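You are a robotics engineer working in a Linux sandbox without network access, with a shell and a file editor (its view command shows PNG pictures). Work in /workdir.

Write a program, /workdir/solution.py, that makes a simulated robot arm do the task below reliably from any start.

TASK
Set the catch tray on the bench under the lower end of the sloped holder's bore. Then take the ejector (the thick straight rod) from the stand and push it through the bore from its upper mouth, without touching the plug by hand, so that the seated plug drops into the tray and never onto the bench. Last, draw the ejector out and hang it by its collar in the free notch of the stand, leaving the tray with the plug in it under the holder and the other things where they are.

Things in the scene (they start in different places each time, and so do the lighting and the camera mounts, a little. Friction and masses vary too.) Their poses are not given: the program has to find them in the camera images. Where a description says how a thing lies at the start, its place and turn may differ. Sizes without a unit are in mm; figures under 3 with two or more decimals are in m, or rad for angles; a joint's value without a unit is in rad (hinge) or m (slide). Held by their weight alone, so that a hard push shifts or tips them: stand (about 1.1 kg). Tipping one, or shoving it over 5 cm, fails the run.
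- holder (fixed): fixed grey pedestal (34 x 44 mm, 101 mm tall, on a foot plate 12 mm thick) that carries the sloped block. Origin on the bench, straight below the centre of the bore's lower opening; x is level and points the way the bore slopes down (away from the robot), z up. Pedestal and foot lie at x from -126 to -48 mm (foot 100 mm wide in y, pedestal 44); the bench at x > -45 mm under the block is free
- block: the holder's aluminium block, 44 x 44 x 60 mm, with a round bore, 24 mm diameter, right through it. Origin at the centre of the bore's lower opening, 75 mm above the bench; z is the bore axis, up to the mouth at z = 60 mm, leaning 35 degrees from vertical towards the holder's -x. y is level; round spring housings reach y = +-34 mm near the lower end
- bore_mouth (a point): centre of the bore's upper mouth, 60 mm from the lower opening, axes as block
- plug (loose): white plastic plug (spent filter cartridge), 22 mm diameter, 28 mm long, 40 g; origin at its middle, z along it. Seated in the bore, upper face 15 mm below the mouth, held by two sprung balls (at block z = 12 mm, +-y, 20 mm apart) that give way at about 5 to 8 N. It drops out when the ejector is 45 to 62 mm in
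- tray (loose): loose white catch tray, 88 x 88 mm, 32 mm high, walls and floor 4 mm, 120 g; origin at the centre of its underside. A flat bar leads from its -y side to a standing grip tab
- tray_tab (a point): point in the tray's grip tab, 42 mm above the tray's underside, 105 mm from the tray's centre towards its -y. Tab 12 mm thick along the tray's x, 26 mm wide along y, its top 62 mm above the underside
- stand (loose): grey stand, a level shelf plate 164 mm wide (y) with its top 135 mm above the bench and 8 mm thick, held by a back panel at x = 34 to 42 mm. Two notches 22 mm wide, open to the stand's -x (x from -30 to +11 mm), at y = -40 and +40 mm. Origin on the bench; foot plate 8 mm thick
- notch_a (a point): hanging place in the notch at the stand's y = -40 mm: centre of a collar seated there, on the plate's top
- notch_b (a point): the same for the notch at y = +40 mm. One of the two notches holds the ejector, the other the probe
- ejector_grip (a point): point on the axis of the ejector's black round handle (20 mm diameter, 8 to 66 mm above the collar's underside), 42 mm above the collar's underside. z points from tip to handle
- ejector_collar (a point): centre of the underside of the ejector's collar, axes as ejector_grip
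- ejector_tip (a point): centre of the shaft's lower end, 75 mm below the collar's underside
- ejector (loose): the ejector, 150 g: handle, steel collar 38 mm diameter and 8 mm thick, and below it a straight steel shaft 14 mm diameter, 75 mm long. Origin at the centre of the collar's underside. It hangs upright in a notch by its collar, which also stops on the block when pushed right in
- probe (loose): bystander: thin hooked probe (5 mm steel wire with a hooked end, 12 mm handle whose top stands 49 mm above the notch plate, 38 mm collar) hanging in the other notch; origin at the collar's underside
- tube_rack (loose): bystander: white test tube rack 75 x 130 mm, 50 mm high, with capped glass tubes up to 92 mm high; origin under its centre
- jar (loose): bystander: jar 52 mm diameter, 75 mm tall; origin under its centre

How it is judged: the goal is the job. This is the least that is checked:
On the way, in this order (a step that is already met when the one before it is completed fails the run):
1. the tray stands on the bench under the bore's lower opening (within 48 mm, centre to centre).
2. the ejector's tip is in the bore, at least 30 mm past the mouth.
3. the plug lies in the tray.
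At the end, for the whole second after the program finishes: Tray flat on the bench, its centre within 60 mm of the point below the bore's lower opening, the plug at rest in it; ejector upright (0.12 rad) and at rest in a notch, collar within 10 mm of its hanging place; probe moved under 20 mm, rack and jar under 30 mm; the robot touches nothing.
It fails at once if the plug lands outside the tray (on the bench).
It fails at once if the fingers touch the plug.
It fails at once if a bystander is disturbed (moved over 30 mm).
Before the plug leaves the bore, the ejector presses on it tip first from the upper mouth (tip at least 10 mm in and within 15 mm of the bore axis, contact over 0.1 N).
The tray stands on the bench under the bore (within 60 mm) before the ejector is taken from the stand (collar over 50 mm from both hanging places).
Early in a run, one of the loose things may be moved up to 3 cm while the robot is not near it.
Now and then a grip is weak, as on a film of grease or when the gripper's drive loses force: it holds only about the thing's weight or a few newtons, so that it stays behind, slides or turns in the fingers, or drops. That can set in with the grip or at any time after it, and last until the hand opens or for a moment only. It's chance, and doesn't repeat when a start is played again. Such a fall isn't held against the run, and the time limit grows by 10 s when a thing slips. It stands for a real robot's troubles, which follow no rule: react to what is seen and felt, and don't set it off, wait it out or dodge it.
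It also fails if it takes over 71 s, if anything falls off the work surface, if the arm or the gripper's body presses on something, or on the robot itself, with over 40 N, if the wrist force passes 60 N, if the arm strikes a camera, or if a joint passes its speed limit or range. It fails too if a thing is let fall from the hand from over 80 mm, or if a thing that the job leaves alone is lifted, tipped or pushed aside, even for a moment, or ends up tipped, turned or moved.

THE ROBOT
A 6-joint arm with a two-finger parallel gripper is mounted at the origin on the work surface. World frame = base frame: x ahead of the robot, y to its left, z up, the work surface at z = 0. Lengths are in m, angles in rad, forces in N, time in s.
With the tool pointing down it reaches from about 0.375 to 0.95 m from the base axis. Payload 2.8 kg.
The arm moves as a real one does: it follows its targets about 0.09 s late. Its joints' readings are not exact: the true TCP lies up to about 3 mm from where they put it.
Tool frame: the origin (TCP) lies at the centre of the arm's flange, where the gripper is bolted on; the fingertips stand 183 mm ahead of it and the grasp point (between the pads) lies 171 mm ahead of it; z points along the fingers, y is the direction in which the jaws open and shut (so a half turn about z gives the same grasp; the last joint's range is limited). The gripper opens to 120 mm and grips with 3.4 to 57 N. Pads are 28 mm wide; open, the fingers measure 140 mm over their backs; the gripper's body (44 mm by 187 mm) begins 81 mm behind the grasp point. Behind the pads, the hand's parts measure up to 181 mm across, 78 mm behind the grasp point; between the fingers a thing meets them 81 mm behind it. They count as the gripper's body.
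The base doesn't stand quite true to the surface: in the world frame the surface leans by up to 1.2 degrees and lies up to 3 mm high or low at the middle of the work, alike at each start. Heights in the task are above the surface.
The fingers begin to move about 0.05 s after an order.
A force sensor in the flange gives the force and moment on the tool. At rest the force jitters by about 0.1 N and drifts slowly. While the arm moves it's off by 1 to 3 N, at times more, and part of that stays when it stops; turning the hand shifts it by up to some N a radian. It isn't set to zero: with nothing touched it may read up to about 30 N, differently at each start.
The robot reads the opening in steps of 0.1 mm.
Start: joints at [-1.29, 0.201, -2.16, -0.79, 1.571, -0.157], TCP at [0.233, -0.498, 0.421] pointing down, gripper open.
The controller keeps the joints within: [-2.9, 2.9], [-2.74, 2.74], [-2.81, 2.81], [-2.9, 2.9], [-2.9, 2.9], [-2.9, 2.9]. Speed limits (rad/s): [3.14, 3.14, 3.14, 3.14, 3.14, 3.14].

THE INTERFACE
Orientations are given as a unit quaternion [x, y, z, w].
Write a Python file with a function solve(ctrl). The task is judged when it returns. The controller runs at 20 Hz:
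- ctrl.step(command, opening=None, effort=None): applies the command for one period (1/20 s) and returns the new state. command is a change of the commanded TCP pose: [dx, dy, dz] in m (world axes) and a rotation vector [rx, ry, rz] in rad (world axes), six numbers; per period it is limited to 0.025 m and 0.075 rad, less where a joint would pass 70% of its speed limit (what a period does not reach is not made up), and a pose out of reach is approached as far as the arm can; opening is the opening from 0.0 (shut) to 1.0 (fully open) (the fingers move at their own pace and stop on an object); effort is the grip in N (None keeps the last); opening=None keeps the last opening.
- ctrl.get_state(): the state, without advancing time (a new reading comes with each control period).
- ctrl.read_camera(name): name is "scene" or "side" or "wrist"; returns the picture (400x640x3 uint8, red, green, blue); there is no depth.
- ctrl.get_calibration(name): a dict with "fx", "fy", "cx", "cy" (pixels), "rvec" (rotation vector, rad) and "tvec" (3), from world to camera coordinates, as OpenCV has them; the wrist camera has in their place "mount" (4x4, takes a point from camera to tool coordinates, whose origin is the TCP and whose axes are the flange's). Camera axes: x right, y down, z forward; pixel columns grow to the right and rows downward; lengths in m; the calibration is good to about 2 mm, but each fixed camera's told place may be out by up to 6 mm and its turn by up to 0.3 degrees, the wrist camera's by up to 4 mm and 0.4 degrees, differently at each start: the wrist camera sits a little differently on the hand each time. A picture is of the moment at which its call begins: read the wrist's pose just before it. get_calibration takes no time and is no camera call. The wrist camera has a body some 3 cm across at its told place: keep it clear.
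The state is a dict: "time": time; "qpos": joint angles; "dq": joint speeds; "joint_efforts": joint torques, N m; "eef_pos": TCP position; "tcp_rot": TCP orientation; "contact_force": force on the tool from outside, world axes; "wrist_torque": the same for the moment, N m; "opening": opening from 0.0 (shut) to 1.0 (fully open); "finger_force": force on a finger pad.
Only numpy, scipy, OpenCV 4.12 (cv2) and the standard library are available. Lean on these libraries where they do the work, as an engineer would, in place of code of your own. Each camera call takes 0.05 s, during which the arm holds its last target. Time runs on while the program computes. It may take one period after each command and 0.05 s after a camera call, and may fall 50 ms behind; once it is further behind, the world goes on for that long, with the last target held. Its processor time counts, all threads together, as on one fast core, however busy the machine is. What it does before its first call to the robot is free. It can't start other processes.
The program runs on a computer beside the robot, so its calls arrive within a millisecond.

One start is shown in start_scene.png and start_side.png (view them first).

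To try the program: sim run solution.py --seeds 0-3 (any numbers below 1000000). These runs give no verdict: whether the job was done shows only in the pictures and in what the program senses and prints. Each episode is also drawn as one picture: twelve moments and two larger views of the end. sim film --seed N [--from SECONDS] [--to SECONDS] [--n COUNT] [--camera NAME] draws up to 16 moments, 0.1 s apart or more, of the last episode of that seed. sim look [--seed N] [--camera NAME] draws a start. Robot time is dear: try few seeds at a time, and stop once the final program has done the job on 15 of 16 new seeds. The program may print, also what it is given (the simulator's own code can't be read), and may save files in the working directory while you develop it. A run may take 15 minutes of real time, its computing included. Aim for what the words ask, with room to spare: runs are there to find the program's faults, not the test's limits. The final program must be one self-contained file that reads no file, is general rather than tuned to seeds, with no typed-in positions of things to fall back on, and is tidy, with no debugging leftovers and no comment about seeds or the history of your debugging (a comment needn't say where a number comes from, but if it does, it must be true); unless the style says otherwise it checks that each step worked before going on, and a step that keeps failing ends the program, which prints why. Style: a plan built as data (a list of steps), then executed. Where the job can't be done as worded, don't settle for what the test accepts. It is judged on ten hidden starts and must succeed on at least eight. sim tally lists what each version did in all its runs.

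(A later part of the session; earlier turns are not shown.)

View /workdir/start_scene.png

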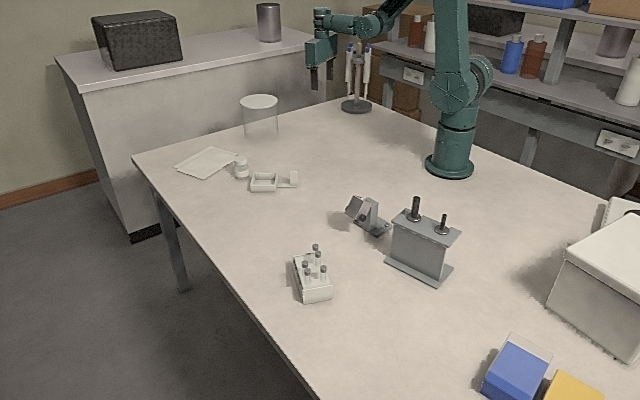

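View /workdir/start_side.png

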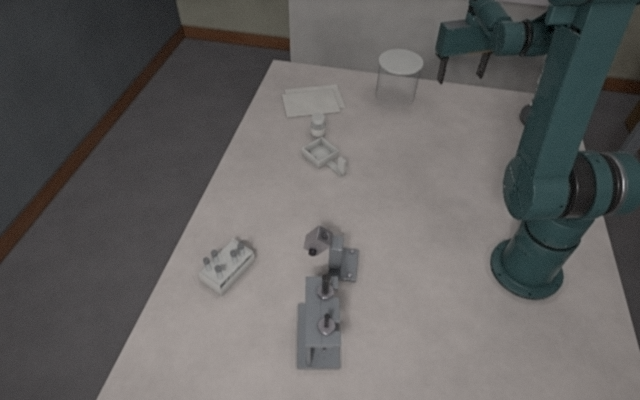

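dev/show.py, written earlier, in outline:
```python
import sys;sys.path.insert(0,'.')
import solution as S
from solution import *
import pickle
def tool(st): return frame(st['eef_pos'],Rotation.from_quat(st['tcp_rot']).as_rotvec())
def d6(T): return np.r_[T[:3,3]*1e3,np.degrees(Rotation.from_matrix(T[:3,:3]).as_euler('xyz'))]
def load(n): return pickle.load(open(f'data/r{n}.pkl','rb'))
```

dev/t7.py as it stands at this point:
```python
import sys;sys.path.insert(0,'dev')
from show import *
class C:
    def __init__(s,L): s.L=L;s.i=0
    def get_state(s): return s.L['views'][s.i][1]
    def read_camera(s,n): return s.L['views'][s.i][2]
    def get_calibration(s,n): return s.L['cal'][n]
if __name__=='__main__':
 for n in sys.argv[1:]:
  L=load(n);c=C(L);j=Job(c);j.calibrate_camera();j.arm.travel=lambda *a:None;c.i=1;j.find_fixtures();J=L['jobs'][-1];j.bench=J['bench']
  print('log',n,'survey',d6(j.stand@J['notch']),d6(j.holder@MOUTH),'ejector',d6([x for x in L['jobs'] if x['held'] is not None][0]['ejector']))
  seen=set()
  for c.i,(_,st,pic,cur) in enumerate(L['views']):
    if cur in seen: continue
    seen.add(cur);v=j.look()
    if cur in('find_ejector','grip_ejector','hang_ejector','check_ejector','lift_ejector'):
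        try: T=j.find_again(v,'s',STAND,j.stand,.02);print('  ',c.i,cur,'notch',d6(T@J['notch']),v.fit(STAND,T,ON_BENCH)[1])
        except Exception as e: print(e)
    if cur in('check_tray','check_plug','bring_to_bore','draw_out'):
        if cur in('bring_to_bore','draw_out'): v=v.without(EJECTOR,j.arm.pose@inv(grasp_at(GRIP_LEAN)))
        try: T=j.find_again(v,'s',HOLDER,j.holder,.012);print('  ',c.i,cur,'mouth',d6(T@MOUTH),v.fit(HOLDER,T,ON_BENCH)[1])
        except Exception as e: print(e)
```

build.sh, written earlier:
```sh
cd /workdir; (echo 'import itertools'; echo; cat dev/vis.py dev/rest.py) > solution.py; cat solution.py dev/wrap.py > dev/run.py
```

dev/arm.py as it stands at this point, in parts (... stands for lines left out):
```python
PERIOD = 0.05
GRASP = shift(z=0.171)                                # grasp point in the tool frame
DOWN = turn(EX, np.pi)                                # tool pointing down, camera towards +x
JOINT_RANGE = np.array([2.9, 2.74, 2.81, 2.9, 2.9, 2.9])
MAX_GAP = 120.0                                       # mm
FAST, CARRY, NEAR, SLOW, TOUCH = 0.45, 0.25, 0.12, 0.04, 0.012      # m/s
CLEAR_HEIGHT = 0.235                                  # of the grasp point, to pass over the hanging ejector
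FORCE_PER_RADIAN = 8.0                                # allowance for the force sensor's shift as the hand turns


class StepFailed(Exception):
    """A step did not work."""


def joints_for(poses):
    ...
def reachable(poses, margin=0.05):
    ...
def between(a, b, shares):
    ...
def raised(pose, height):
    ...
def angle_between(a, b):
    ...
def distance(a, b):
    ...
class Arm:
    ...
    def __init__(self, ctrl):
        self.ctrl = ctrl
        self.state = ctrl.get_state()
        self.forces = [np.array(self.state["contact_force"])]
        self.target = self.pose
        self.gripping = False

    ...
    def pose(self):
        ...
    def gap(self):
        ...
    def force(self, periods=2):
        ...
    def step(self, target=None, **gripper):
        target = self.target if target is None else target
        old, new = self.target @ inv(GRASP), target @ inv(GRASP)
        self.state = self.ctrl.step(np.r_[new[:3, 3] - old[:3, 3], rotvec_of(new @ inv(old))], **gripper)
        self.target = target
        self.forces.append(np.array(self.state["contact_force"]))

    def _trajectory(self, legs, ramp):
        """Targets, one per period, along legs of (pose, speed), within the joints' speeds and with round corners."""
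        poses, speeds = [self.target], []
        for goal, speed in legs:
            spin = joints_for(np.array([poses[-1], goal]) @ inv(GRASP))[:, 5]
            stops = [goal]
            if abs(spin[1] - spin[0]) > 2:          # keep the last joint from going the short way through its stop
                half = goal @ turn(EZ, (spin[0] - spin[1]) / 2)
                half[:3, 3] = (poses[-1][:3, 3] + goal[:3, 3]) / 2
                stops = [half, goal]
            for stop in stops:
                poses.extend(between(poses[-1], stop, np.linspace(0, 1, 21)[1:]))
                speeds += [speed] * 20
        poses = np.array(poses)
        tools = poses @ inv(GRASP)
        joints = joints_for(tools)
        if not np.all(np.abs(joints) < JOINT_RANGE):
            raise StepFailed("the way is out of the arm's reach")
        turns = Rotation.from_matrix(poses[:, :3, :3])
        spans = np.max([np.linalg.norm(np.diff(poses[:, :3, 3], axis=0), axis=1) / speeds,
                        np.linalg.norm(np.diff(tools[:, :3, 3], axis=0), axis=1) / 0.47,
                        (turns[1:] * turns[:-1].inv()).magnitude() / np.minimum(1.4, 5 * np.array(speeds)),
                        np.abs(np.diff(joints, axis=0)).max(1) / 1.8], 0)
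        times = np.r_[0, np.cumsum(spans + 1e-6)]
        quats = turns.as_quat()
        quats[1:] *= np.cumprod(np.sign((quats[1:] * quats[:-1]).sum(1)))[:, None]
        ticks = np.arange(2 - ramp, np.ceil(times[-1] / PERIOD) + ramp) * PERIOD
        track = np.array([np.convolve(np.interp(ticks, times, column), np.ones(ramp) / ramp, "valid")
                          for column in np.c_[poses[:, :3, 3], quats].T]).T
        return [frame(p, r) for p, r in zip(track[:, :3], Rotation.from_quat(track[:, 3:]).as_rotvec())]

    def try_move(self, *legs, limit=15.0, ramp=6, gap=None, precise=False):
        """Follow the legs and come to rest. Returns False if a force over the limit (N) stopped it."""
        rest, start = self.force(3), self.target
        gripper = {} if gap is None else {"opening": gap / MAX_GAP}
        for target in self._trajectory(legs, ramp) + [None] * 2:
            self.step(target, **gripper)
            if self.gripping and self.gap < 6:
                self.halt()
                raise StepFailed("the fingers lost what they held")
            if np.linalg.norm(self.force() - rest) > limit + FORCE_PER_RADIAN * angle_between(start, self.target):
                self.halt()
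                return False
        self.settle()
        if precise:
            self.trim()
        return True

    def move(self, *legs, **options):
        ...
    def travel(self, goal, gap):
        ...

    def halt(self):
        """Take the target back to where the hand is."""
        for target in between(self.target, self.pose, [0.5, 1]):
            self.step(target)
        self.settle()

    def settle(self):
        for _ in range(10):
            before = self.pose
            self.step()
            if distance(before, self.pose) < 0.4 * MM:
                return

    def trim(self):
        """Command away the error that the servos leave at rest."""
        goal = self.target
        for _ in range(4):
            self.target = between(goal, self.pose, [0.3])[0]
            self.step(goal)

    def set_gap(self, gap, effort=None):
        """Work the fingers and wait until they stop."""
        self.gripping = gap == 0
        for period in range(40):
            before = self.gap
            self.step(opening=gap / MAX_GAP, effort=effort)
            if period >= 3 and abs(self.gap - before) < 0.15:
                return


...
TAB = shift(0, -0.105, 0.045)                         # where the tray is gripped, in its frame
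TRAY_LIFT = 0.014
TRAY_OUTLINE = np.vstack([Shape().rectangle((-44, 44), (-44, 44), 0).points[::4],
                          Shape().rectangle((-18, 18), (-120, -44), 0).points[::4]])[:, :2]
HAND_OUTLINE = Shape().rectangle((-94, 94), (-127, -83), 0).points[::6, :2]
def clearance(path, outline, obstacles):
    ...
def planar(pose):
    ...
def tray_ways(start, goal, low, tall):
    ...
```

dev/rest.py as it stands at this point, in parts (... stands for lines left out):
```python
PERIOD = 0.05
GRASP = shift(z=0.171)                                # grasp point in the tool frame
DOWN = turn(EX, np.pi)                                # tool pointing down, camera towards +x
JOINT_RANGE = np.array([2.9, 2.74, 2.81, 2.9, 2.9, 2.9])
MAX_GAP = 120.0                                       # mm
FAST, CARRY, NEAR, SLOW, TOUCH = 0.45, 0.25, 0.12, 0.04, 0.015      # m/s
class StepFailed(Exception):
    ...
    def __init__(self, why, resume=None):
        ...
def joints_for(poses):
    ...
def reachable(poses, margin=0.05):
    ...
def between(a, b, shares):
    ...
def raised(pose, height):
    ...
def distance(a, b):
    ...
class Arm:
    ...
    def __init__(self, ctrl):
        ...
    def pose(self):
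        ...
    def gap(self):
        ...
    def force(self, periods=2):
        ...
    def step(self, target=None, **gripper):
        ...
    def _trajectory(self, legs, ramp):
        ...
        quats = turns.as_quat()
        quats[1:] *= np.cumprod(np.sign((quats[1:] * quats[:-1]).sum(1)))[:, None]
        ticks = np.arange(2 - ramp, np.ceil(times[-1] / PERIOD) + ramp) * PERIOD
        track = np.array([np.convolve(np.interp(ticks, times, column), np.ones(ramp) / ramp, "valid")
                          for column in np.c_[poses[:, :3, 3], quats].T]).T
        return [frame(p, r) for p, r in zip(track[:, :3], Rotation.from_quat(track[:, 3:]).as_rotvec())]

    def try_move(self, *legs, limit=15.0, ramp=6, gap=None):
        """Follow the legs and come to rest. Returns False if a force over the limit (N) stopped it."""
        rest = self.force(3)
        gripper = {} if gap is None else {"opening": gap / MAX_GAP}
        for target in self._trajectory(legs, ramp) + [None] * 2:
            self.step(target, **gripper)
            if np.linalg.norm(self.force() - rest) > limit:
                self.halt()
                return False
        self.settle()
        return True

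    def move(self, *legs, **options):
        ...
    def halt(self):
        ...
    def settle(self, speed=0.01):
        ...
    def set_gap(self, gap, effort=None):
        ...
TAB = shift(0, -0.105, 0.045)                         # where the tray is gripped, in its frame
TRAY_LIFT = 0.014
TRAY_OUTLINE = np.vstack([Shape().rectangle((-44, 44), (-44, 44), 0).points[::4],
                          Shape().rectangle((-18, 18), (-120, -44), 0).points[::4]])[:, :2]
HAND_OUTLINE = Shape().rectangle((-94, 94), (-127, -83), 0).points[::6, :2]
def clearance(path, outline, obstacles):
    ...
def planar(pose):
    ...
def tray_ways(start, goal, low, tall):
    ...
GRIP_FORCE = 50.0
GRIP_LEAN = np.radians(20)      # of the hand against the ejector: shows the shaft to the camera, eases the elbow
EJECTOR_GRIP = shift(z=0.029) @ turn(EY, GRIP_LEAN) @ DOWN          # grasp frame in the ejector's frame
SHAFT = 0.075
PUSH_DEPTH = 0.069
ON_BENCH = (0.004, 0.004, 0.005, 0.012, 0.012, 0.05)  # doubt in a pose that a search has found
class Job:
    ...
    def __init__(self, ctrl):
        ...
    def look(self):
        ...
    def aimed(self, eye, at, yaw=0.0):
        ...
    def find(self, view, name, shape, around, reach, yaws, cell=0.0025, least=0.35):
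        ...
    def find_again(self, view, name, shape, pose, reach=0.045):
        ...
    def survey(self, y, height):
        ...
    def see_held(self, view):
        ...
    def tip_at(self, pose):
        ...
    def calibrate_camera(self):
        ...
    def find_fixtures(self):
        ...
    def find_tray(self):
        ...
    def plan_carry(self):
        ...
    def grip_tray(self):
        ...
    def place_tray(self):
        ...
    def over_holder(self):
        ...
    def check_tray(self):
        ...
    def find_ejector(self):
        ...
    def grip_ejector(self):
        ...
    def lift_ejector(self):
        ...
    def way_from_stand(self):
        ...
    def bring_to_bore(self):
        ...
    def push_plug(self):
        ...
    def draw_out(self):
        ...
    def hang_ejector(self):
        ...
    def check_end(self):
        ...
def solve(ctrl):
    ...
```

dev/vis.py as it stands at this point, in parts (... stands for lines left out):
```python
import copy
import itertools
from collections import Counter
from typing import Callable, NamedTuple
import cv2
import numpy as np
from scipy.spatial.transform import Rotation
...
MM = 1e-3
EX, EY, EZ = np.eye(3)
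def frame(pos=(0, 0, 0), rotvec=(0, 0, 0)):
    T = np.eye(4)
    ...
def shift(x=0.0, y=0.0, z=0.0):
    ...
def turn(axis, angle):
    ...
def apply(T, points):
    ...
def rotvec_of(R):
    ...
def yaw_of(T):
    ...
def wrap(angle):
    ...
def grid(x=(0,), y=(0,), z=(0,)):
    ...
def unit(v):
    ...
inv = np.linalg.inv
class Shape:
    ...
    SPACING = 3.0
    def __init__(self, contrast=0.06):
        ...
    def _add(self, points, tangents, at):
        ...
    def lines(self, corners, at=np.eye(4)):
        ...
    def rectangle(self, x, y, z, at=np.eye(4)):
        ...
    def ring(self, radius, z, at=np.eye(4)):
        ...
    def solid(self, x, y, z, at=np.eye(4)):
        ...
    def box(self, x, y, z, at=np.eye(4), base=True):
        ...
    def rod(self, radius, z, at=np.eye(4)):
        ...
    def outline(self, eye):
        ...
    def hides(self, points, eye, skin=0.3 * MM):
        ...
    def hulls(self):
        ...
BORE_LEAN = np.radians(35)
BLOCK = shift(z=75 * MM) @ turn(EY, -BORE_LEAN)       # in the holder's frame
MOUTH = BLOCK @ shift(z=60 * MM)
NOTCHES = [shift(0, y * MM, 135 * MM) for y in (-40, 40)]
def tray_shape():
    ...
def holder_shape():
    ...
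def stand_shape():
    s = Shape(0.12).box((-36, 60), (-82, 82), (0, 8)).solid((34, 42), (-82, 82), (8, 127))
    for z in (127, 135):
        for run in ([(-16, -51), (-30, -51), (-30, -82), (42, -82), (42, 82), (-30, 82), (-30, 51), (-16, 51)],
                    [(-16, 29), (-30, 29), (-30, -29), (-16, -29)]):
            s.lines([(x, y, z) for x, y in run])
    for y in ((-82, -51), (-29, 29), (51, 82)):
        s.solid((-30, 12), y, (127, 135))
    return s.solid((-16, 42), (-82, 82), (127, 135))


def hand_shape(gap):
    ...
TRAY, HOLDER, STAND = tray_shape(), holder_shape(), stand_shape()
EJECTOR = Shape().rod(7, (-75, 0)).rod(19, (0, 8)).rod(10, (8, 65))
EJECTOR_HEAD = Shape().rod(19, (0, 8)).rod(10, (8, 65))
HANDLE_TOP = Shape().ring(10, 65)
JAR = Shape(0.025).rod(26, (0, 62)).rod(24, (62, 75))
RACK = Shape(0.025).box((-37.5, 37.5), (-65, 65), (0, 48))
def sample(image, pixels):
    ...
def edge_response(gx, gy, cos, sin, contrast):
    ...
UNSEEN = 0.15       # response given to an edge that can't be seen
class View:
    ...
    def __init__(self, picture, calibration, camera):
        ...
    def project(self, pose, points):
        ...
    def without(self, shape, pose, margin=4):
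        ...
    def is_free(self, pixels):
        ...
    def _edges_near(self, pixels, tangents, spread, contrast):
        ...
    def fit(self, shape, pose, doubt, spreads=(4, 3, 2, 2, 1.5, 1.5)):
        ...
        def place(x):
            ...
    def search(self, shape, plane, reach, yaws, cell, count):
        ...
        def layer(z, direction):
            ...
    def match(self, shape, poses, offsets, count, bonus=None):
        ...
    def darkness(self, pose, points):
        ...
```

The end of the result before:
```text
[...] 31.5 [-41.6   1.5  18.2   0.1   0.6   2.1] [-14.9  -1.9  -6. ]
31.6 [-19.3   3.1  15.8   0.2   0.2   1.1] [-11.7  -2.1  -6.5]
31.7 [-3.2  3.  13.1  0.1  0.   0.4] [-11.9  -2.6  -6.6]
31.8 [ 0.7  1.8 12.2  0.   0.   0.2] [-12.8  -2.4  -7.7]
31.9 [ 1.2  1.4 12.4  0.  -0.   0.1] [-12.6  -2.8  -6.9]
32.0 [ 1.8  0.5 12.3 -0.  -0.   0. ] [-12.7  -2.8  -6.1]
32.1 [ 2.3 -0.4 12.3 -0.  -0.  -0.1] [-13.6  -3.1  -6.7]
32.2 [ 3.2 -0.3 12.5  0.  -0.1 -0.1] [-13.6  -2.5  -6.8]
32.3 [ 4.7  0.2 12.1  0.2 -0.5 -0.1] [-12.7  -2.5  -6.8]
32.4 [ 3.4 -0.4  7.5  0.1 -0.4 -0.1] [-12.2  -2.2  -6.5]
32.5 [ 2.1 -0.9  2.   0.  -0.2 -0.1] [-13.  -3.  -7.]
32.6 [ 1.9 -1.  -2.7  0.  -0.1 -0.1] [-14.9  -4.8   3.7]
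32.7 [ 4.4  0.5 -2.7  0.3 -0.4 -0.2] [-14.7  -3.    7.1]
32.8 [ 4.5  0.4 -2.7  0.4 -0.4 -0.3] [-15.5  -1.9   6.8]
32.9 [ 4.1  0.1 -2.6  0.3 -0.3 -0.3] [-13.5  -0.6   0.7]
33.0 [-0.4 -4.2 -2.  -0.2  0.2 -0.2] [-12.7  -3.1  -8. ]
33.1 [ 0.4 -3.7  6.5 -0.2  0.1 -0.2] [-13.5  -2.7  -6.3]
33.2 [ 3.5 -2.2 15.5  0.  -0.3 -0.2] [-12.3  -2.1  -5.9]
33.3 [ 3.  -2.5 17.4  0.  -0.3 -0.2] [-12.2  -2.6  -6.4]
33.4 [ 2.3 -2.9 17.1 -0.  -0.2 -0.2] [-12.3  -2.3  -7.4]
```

```bash
cd /workdir; cat > dev/t9.py <<'E'
import sys;sys.path.insert(0,'dev')
from show import *
def series(n):
    L=load(n);T=tool(L['views'][0][1]);C=[]
    for c in L['cmds']:
        T=T.copy();T[:3,3]+=c[:3];T[:3,:3]=frame(rotvec=c[3:])[:3,:3]@T[:3,:3];C.append(T)
    return np.array([s['time'] for s in L['states']]),joints_for(np.array(C)),joints_for(np.array([tool(s) for s in L['states']]))
if __name__=='__main__':
  t,qc,q=series(sys.argv[1]);W,H=1800,260;im=np.full((H*6,W,3),255,np.uint8);t0,t1=map(float,sys.argv[2:4])
  for k in range(6):
    e=np.interp(t-.09+.025*0,t,qc[:,k])-q[:,k];v=np.gradient(q[:,k],t)
    X=(t-t0)/(t1-t0)*W
    for y in(-.01,0,.01): cv2.line(im,(0,int(k*H+H/2-y*8000)),(W,int(k*H+H/2-y*8000)),(200,200,200))
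    for s in range(int(t0),int(t1)): cv2.putText(im,str(s),(int((s-t0)/(t1-t0)*W),k*H+H//2),0,.4,(0,0,0))
    cv2.polylines(im,[np.c_[X,k*H+H/2-np.clip(e*8000,-130,130)].astype(np.int32)],False,(0,0,255),1,cv2.LINE_AA)
    cv2.polylines(im,[np.c_[X,k*H+H/2-np.clip(v*200,-130,130)].astype(np.int32)],False,(255,0,0),1,cv2.LINE_AA)
  cv2.imwrite('p.png',im)
E
python3 dev/t9.py 2 17 35
```

View /workdir/p.png

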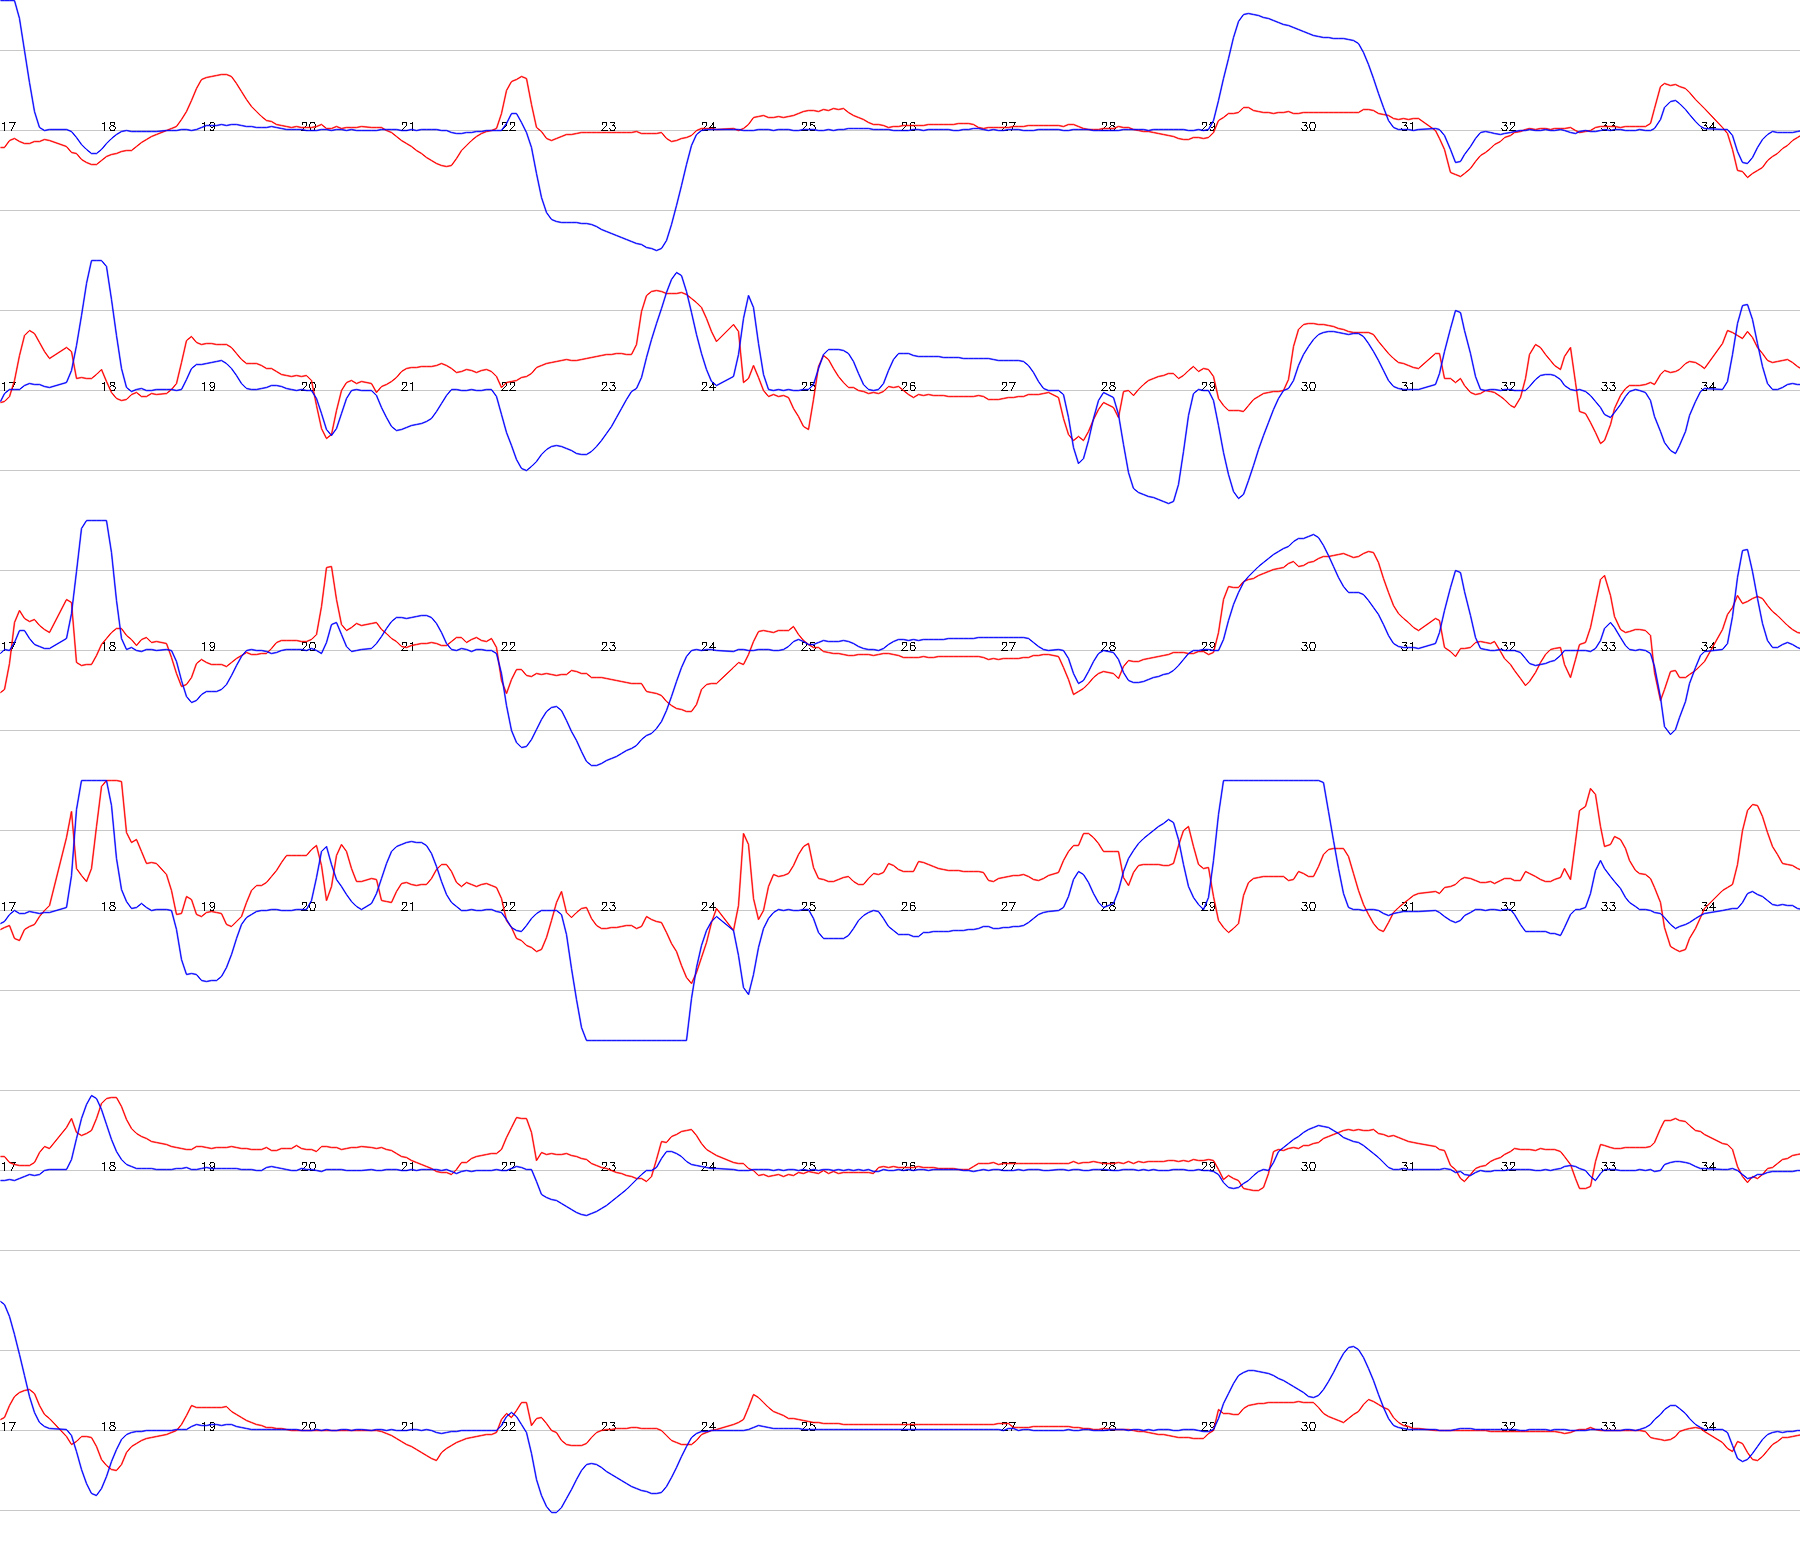

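```bash
cd /workdir; python3 - <<'E'
r=open('dev/arm.py').read()
r=r.replace('''        self.target = self.pose
''','''        self.targets = [self.pose] * 3          # the latest poses wanted
        self.sent = self.pose                   # the pose commanded: the one wanted plus the correction
        self.drift = np.zeros(6)                # summed tracking error (shift and rotation vector)
        self.error = np.zeros(6)                # smoothed tracking error
''')
r=r.replace('''    @property
    def gap''','''    @property
    def target(self):
        return self.targets[-1]

    @property
    def gap''')
a=r.index('    def step(');b=r.index('    def _trajectory')
r=r[:a]+'''    def step(self, target=None, correct=False, **gripper):
        """One control period. With correct, the error that joint friction leaves in slow motion is fed back."""
        target = self.target if target is None else target
        if correct and distance(target, self.targets[-3]) < 0.02 and angle_between(target, self.targets[-3]) < 0.06:
            due, pose = between(self.targets[-2], self.targets[-3], [0.8])[0], self.pose      # the arm is 0.09 s late
            error = np.r_[due[:3, 3] - pose[:3, 3], rotvec_of(due @ inv(pose))]
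            self.error += GAINS[2] * (error - self.error)
            self.drift += error
        correction = GAINS[0] * self.error + GAINS[1] * self.drift
        sent = frame(rotvec=correction[3:]) @ target
        sent[:3, 3] = target[:3, 3] + correction[:3]
        old, new = self.sent @ inv(GRASP), sent @ inv(GRASP)
        self.state = self.ctrl.step(np.r_[new[:3, 3] - old[:3, 3], rotvec_of(new @ inv(old))], **gripper)
        self.sent, self.targets = sent, self.targets[1:] + [target]
        self.forces.append(np.array(self.state["contact_force"]))

'''+r[b:]
r=r.replace(", gap=None, precise=False)",", gap=None)").replace("self.step(target, **gripper)\n","self.step(target, True, **gripper)\n")
r=r.replace('''        self.settle()
        if precise:
            self.trim()
''','''        self.settle(True)
''')
a=r.index('    def settle');b=r.index('    def set_gap')
r=r[:a]+'''    def settle(self, correct=False):
        for _ in range(10):
            before = self.pose
            self.step(correct=correct)
            if distance(before, self.pose) < 0.4 * MM:
                return

'''+r[b:]
r=r.replace("FORCE_PER_RADIAN =","GAINS = [0.6, 0.1, 0.6]\nFORCE_PER_RADIAN =")
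open('dev/arm.py','w').write(r)
E
sh dev/build.sh; cat dev/vis.py dev/arm.py > dev/p2.py; cat >> dev/p2.py <<'E'
def solve(ctrl):
    np.set_printoptions(precision=1,suppress=True,linewidth=200)
    arm=Arm(ctrl);G=shift(z=SH+.029)@turn(EY,.35)@DOWN
    mouth=frame((.55,0,.15),EZ*-.2)@MOUTH;notch=frame((.5,.25,.28))
    log=[];st=arm.step
    def step(*a,**k): st(*a,**k);log.append(arm.pose@inv(G))
    arm.step=step
    arm.move((notch@shift(-.055,z=.017)@G,FAST))
    for g in ([0,0,.6],[.6,.1,.6],[1.,.15,.5],[.3,.25,1]):
        k=GAINS[1]*arm.drift;GAINS[:]=g;arm.drift=k/(g[1]+1e-9)
        arm.move((mouth@shift(z=.04)@G,CARRY),(mouth@shift(z=.022)@G,NEAR));log.clear()
        arm.move((mouth@shift(z=-.025)@G,SLOW),ramp=4)
        arm.move((mouth@shift(z=0)@G,NEAR),ramp=4)
        P=np.array([(inv(mouth)@T)[:3,3] for T in log])[::2]*1e3;print(g,'\n',P.T)
        arm.move((notch@shift(-.055,z=.017)@G,CARRY));log.clear()
        arm.move((notch@shift(z=.017)@G,NEAR),ramp=4)
        arm.move((notch@shift(z=-.01)@G,SLOW),ramp=4)
        P=np.array([(inv(notch)@T)[:3,3] for T in log])[6::2]*1e3;print(P.T)
SH=.075
E
sim run dev/p2.py --seeds 0
```

```text
seed 0: ran (31.85 s)
  peaks (forces smoothed over 0.04 s; joint_speed as a share of its limit): {'wrist_N': 2.47, 'joint_speed': 0.38}
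  printed:
    [0, 0, 0.6] 
     [[  2.7   2.9   2.7   2.    1.9   2.    2.    2.1   2.1   2.1   2.1   2.1   2.    1.6   1.8   2.1   1.7  -1.1  -1.4  -1.1  -0.1]
     [ -0.1  -0.3  -0.4  -0.5  -0.5  -0.5  -0.5  -0.5  -0.5  -0.5  -0.5  -0.5  -0.5  -0.5  -0.5  -0.5  -0.7  -1.   -1.2  -1.3  -1.3]
     [ 23.1  22.2  19.3  14.9  10.7   6.7   2.8  -1.2  -5.2  -9.2 -13.2 -17.2 -21.1 -24.  -24.8 -24.6 -24.1 -17.   -6.9  -2.   -1. ]]
    [[-32.3 -19.9  -7.8  -0.3   1.2   1.2   1.3   1.6   1.9   1.1   1.5   1.5   1.4   1.2   1.4]
     [  2.8   1.9   1.2   0.3  -0.   -0.1  -0.1  -0.    0.1  -0.3  -0.8  -0.8  -0.8  -0.8  -0.8]
     [ 17.9  17.4  17.2  16.9  17.1  17.1  17.2  16.9  13.2   7.5   2.9  -1.4  -5.5  -8.6  -9.3]]
    [0.6, 0.1, 0.6] 
     [[  0.8   1.5   1.5  -0.7  -0.5   0.7   0.2  -0.4  -0.1   0.3   0.1  -0.1   0.   -0.3  -0.1   0.3  -0.1  -3.6  -2.8   0.3   0.8]
     [ -0.2  -0.1  -0.1  -0.    0.3   0.5   0.6   0.8   0.8   0.2  -0.1  -0.1  -0.1  -0.2  -0.2   0.1  -0.2  -0.5  -0.6  -0.6  -0.8]
     [ 21.8  21.9  19.2  14.    9.9   6.7   2.6  -1.7  -5.5  -9.4 -13.5 -17.6 -21.4 -24.3 -25.1 -24.9 -24.4 -17.2  -6.1  -0.1   0.3]]
    [[-32.1 -20.1  -8.6  -1.3  -0.3  -0.1  -0.3   0.8   1.5  -1.4  -0.6   1.4   0.1  -1.4   0.1]
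     [  2.8   0.1  -0.1   0.3  -0.1  -0.2  -0.3   0.1   0.3  -0.6  -0.4   0.2  -0.1  -0.6  -0.2]
     [ 17.1  15.9  16.9  17.2  16.5  16.8  16.5  16.7  12.2   3.6   0.3  -0.9  -6.1 -11.  -10.5]]
    [1.0, 0.15, 0.5] 
     [[ -1.2   1.1   3.    1.6  -2.1  -0.8   1.6   0.4  -2.2  -0.3   1.3   0.1  -1.7  -0.5   0.   -0.1  -0.5  -4.4  -0.7   3.8   0.2   1.1   0.7   1.7]
     [  0.1   0.1   0.2  -0.    0.    0.2   0.5   0.6   0.7   0.   -0.5  -0.1   0.1   0.2  -0.1  -0.2  -0.4  -0.8  -0.8  -0.8  -0.2   0.4   0.4   0.4]
     [ 21.1  21.8  20.3  14.8   9.    6.3   3.5  -1.4  -6.5  -9.5 -12.9 -17.6 -22.2 -24.2 -24.8 -25.1 -24.6 -17.6  -5.1   1.5   0.5   1.1   0.9   1.1]]
    [[-30.4 -18.5 -10.9  -2.8   1.4   1.3   1.6   0.8  -2.9  -0.7   2.1   0.2  -1.3   0.3   0.7  -0.8  -0.8  -0.4]
     [  0.5   0.3  -0.1  -0.4  -0.2  -0.2   0.   -0.3  -1.4  -0.8  -0.1  -0.7  -1.1   0.1   0.6   0.1   0.4   0.6]
     [ 17.8  18.5  15.9  15.5  18.2  18.2  18.6  17.6  12.9   9.4   6.5   1.3  -3.7  -6.2  -8.4 -10.7 -10.8 -10.7]]
    [0.3, 0.25, 1] 
     [[  0.3   0.3   0.1  -0.9  -0.8  -0.1   0.1  -0.1  -0.1   0.1   0.    0.   -0.1  -0.5  -0.1   0.4  -0.1  -3.6  -2.8   0.9   2. ]
     [ -0.3  -0.4  -0.3  -0.2  -0.1   0.   -0.6  -0.6  -0.5  -0.3  -0.2  -0.4  -0.6  -0.    0.2   0.2   0.   -0.3  -0.5  -0.5  -0.5]
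     [ 21.1  20.9  18.5  13.8   9.8   6.3   2.5  -1.6  -5.5  -9.4 -13.4 -17.4 -21.4 -24.3 -25.  -24.8 -24.3 -17.2  -5.9   0.5   1.2]]
    [[-32.3 -19.9  -8.4  -1.4  -0.4  -0.2  -0.3   0.9   1.6  -1.5  -0.5   1.4   0.2  -1.1   0.2]
     [  1.9  -0.8  -1.   -0.7  -0.6  -0.6  -0.5  -0.1   0.   -0.9  -0.6  -0.   -0.4  -0.8  -0.4]
     [ 16.6  15.6  16.6  17.   16.7  17.   16.9  17.   11.4   2.7  -0.1  -1.4  -6.4 -10.8 -10.4]]
seed 0 drawn, picture: /workdir/pics/film_11_0.png
1 run
```

```bash
cd /workdir; cat > dev/t10.py <<'E'
import sys;sys.path.insert(0,'dev')
from t7 import *
ims=[]
for n,i in((2,5),(2,11),(4,5),(4,11),(1,6),(3,6)):
    L=load(n);c=C(L);j=Job(c);j.calibrate_camera();c.i=i;v=j.look();J=L['jobs'][12];j.bench=J['bench']
    T=j.find_again(v,'s',STAND,J['stand'],.02)
    xs=np.arange(55,-40,-.2)*MM;ys=np.arange(90,-90,-.2)*MM
    P=np.stack(np.meshgrid(xs,ys,[.135],indexing='ij'),-1).reshape(-1,3)
    im=sample(v.picture[...,::-1].copy(),v.project(T,P).reshape(len(xs),len(ys),2));im=cv2.convertScaleAbs(im,alpha=1.4)
    for x in(42,11,0,-30): cv2.line(im,(0,int((55-x)*5)),(900,int((55-x)*5)),(0,0,255))
    for y in(82,51,29,-29,-51,-82): cv2.line(im,(int((90-y)*5),0),(int((90-y)*5),900),(0,0,255))
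    ims.append(im)
cv2.imwrite('m.png',np.vstack([np.hstack(ims[k:k+2]) for k in(0,2,4)]))
E
python3 dev/t10.py
```

View /workdir/m.png

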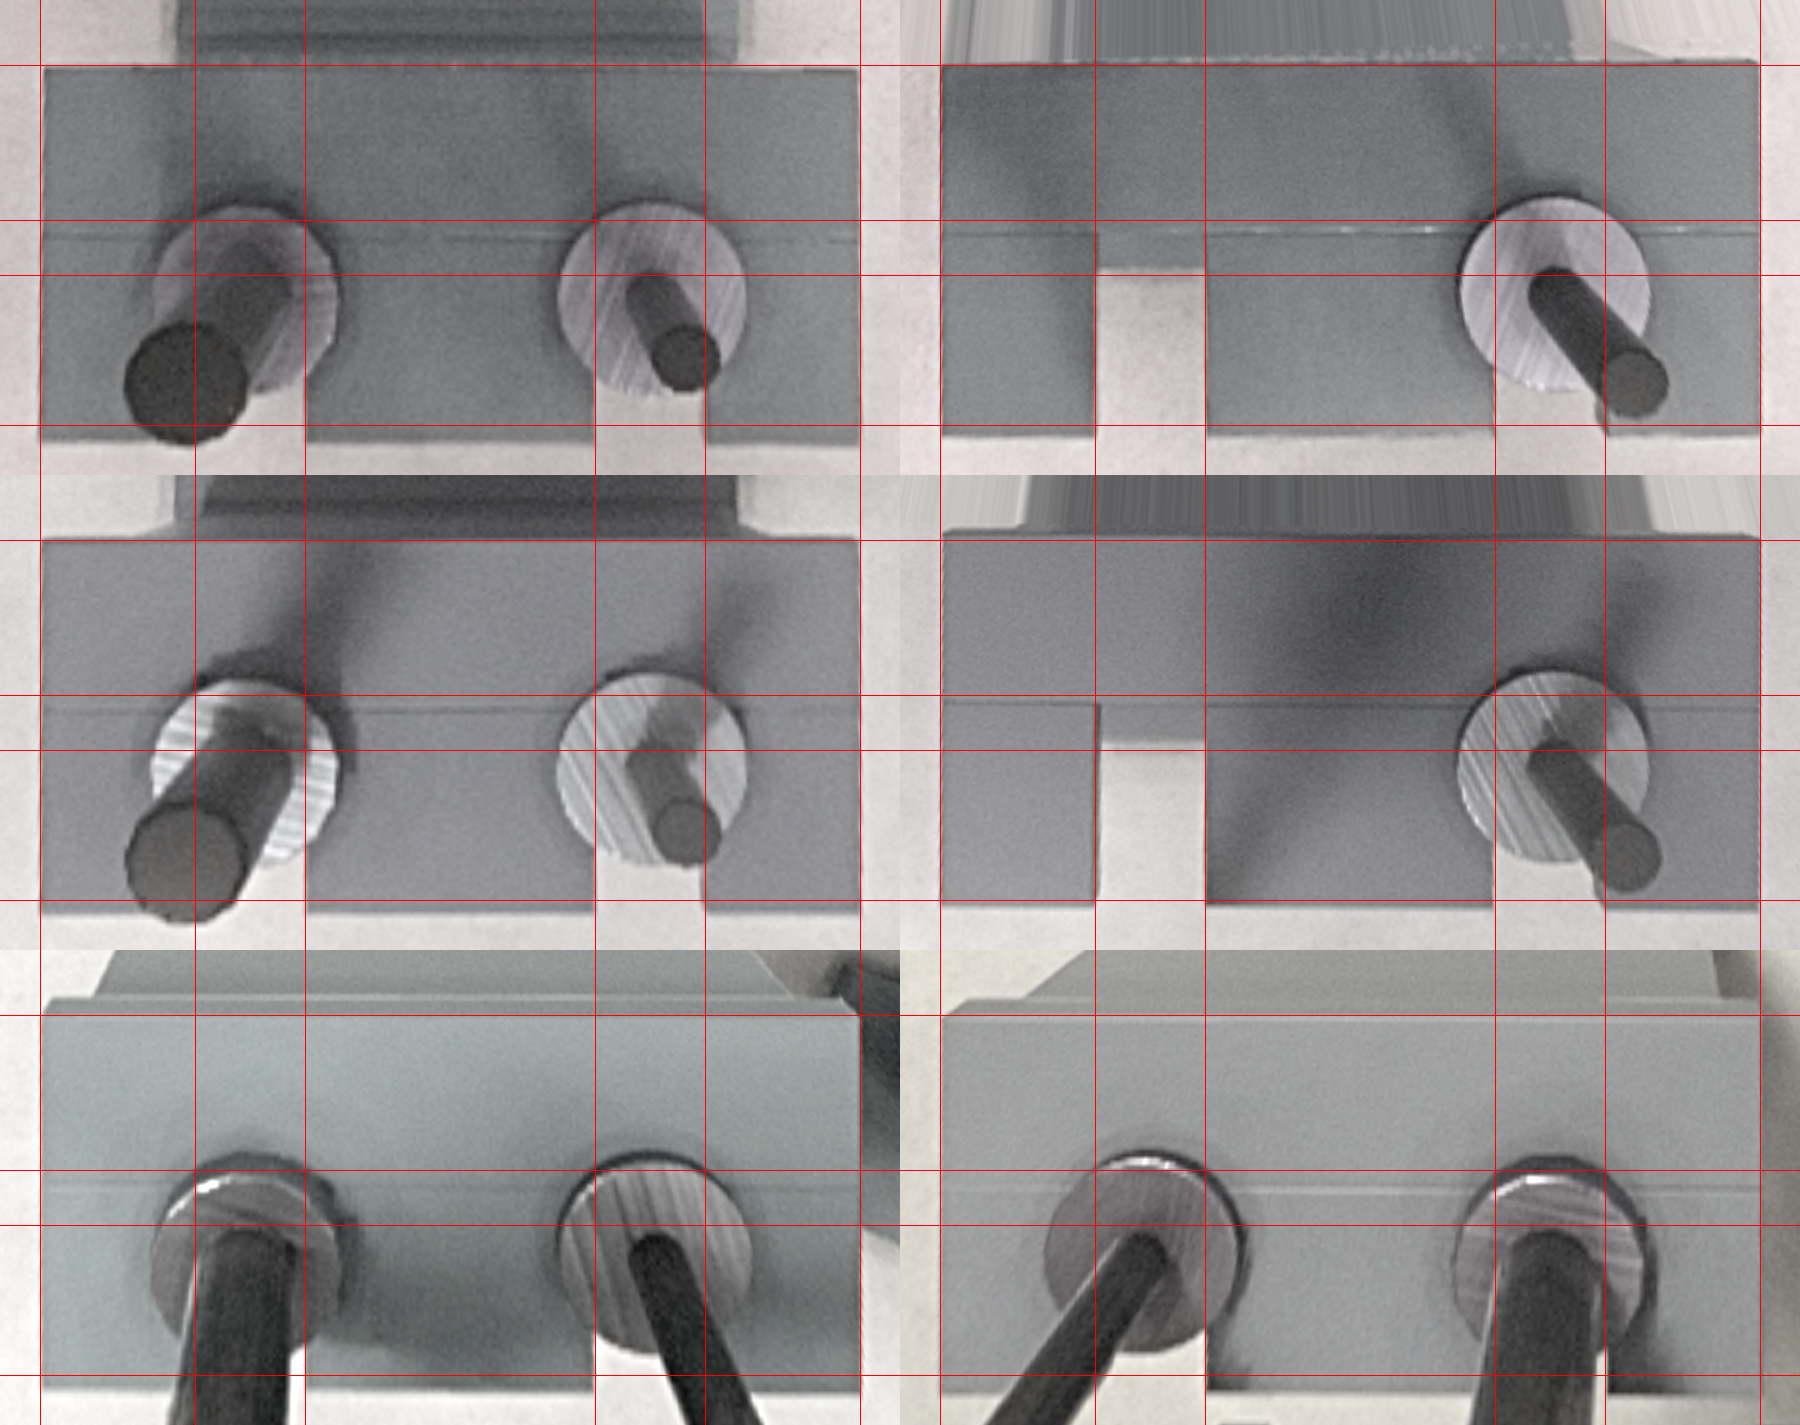

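```bash
cd /workdir; python3 - <<'E'
s=open('dev/vis.py').read()
s=s.replace("(42, -82), (42, 82)","(45, -82), (45, 82)").replace("s.solid((-16, 42)","s.solid((-16, 45)")
open('dev/vis.py','w').write(s)
r=open('dev/arm.py').read()
r=r.replace('''        self.drift = np.zeros(6)                # summed tracking error (shift and rotation vector)
        self.error = np.zeros(6)                # smoothed tracking error
''','''        self.correction = np.zeros(6)           # shift and rotation vector
''')
a=r.index('            error = np.r_[due');b=r.index('        old, new = self.sent')
r=r[:a]+'''            self.correction += CORRECTION_GAIN * np.r_[due[:3, 3] - pose[:3, 3], rotvec_of(due @ inv(pose))]
        sent = frame(rotvec=self.correction[3:]) @ target
        sent[:3, 3] = target[:3, 3] + self.correction[:3]
'''+r[b:]
r=r.replace("GAINS = [0.6, 0.1, 0.6]","CORRECTION_GAIN = 0.14                                # share of the tracking error made up per period")
open('dev/arm.py','w').write(r)
E
sh dev/build.sh; cat > dev/t11.py <<'E'
import sys;sys.path.insert(0,'dev')
from t7 import *
full=S.stand_shape();foot=Shape().box((-36,60),(-82,82),(0,8));n0=len(foot.points)
shelf=S.stand_shape();shelf.points=shelf.points[n0:];shelf.tangents=shelf.tangents[n0:]
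ims=[]
for n,i in((2,1),(2,6),(4,1),(4,6),(1,1),(3,6)):
    L=load(n);c=C(L);j=Job(c);j.calibrate_camera();J=L['jobs'][12];j.bench=J['bench'];c.i=6
    T=j.find_again(j.look(),'s',shelf,J['stand'],.02);c.i=i;v=j.look()
    T,q=v.fit(shelf,T,(.004,.004,.001,.001,.001,.02));print(d6(T@J['notch']),q,d6(J['ejector']))
    xs=np.arange(75,-50,-.25)*MM;ys=np.arange(100,-100,-.25)*MM
    P=np.stack(np.meshgrid(xs,ys,[.008],indexing='ij'),-1).reshape(-1,3)
    im=sample(v.picture[...,::-1].copy(),v.project(T,P).reshape(len(xs),len(ys),2));im=cv2.convertScaleAbs(im,alpha=1.4)
    for x in(60,-36): cv2.line(im,(0,int((75-x)*4)),(900,int((75-x)*4)),(0,0,255))
    for y in(82,-82): cv2.line(im,(int((100-y)*4),0),(int((100-y)*4),900),(0,0,255))
    ims.append(im)
    for tip in(75,74,73,72):
        sh=Shape().rod(7,(-tip,0)).rod(19,(0,8)).rod(10,(8,65));c.i=11;v=j.look();h=j.arm.pose
        T,q=v.fit(sh,h@J['held'],IN_HAND);print('   ',tip,d6(DOWN@inv(h)@T),round(q,2))
cv2.imwrite('m.png',np.vstack([np.hstack(ims[k:k+2]) for k in(0,2,4)]))
E
python3 dev/t11.py
```

View /workdir/m.png

```text
[423.  335.7 132.3  -0.1  -0.2  -0.4] 0.4920232594013214 [421.4 336.8 131.2   0.1  -0.    3.2]
    75 [  8.4   0.2 -27.8   0.1 -18.8   0. ] 0.9
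    74 [  8.4   0.1 -28.    0.1 -19.1   0. ] 0.89
    73 [  8.3   0.2 -28.4   0.  -19.8  -0. ] 0.87
    72 [  8.3   0.2 -28.8  -0.  -20.2   0. ] 0.86
[422.4 336.4 132.   -0.1  -0.2   0.7] 0.6903376579284668 [421.4 336.8 131.2   0.1  -0.    3.2]
    75 [  8.4   0.2 -27.8   0.1 -18.8   0. ] 0.9
    74 [  8.4   0.1 -28.    0.1 -19.1   0. ] 0.89
    73 [  8.3   0.2 -28.4   0.  -19.8  -0. ] 0.87
    72 [  8.3   0.2 -28.8  -0.  -20.2   0. ] 0.86
[567.6 347.4 129.9  -0.   -0.1   3.5] 0.6425413489341736 [565.2 348.8 128.5  -0.2  -0.4   3.9]
    75 [  8.3   0.2 -28.    0.1 -18.2   0. ] 0.94
    74 [  8.2   0.2 -28.2   0.1 -18.7   0. ] 0.9
    73 [  8.2   0.2 -28.4   0.1 -19.1  -0. ] 0.87
    72 [  8.2   0.2 -28.7   0.  -19.6  -0. ] 0.89
[567.3 348.4 130.9  -0.   -0.1   3.9] 0.7254015803337097 [565.2 348.8 128.5  -0.2  -0.4   3.9]
    75 [  8.3   0.2 -28.    0.1 -18.2   0. ] 0.94
    74 [  8.2   0.2 -28.2   0.1 -18.7   0. ] 0.9
    73 [  8.2   0.2 -28.4   0.1 -19.1  -0. ] 0.87
    72 [  8.2   0.2 -28.7   0.  -19.6  -0. ] 0.89
[540.4 297.3 130.3  -0.1   0.2   8.4] 0.8287312984466553 [536.1 299.1 129.2  -0.    0.9   8.7]
    75 [  7.8   0.2 -28.4  -0.1 -19.5  -0. ] 0.93
    74 [  7.8   0.1 -28.6  -0.1 -19.8  -0. ] 0.9
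    73 [  7.8   0.1 -28.8  -0.1 -20.5   0. ] 0.85
    72 [  7.9   0.1 -28.9  -0.2 -20.9   0. ] 0.88
[565.4 346.6 129.4  -0.1   0.3   9.7] 0.6863951683044434 [564.  346.7 128.2  -0.2  -0.6   9.7]
    75 [  7.2   0.3 -26.9   0.  -18.5   0. ] 0.93
    74 [  7.3   0.3 -27.1   0.  -18.9   0. ] 0.94
    73 [  7.3   0.3 -27.2  -0.  -19.3   0. ] 0.91
    72 [  7.3   0.2 -27.4  -0.  -19.8   0. ] 0.9
```

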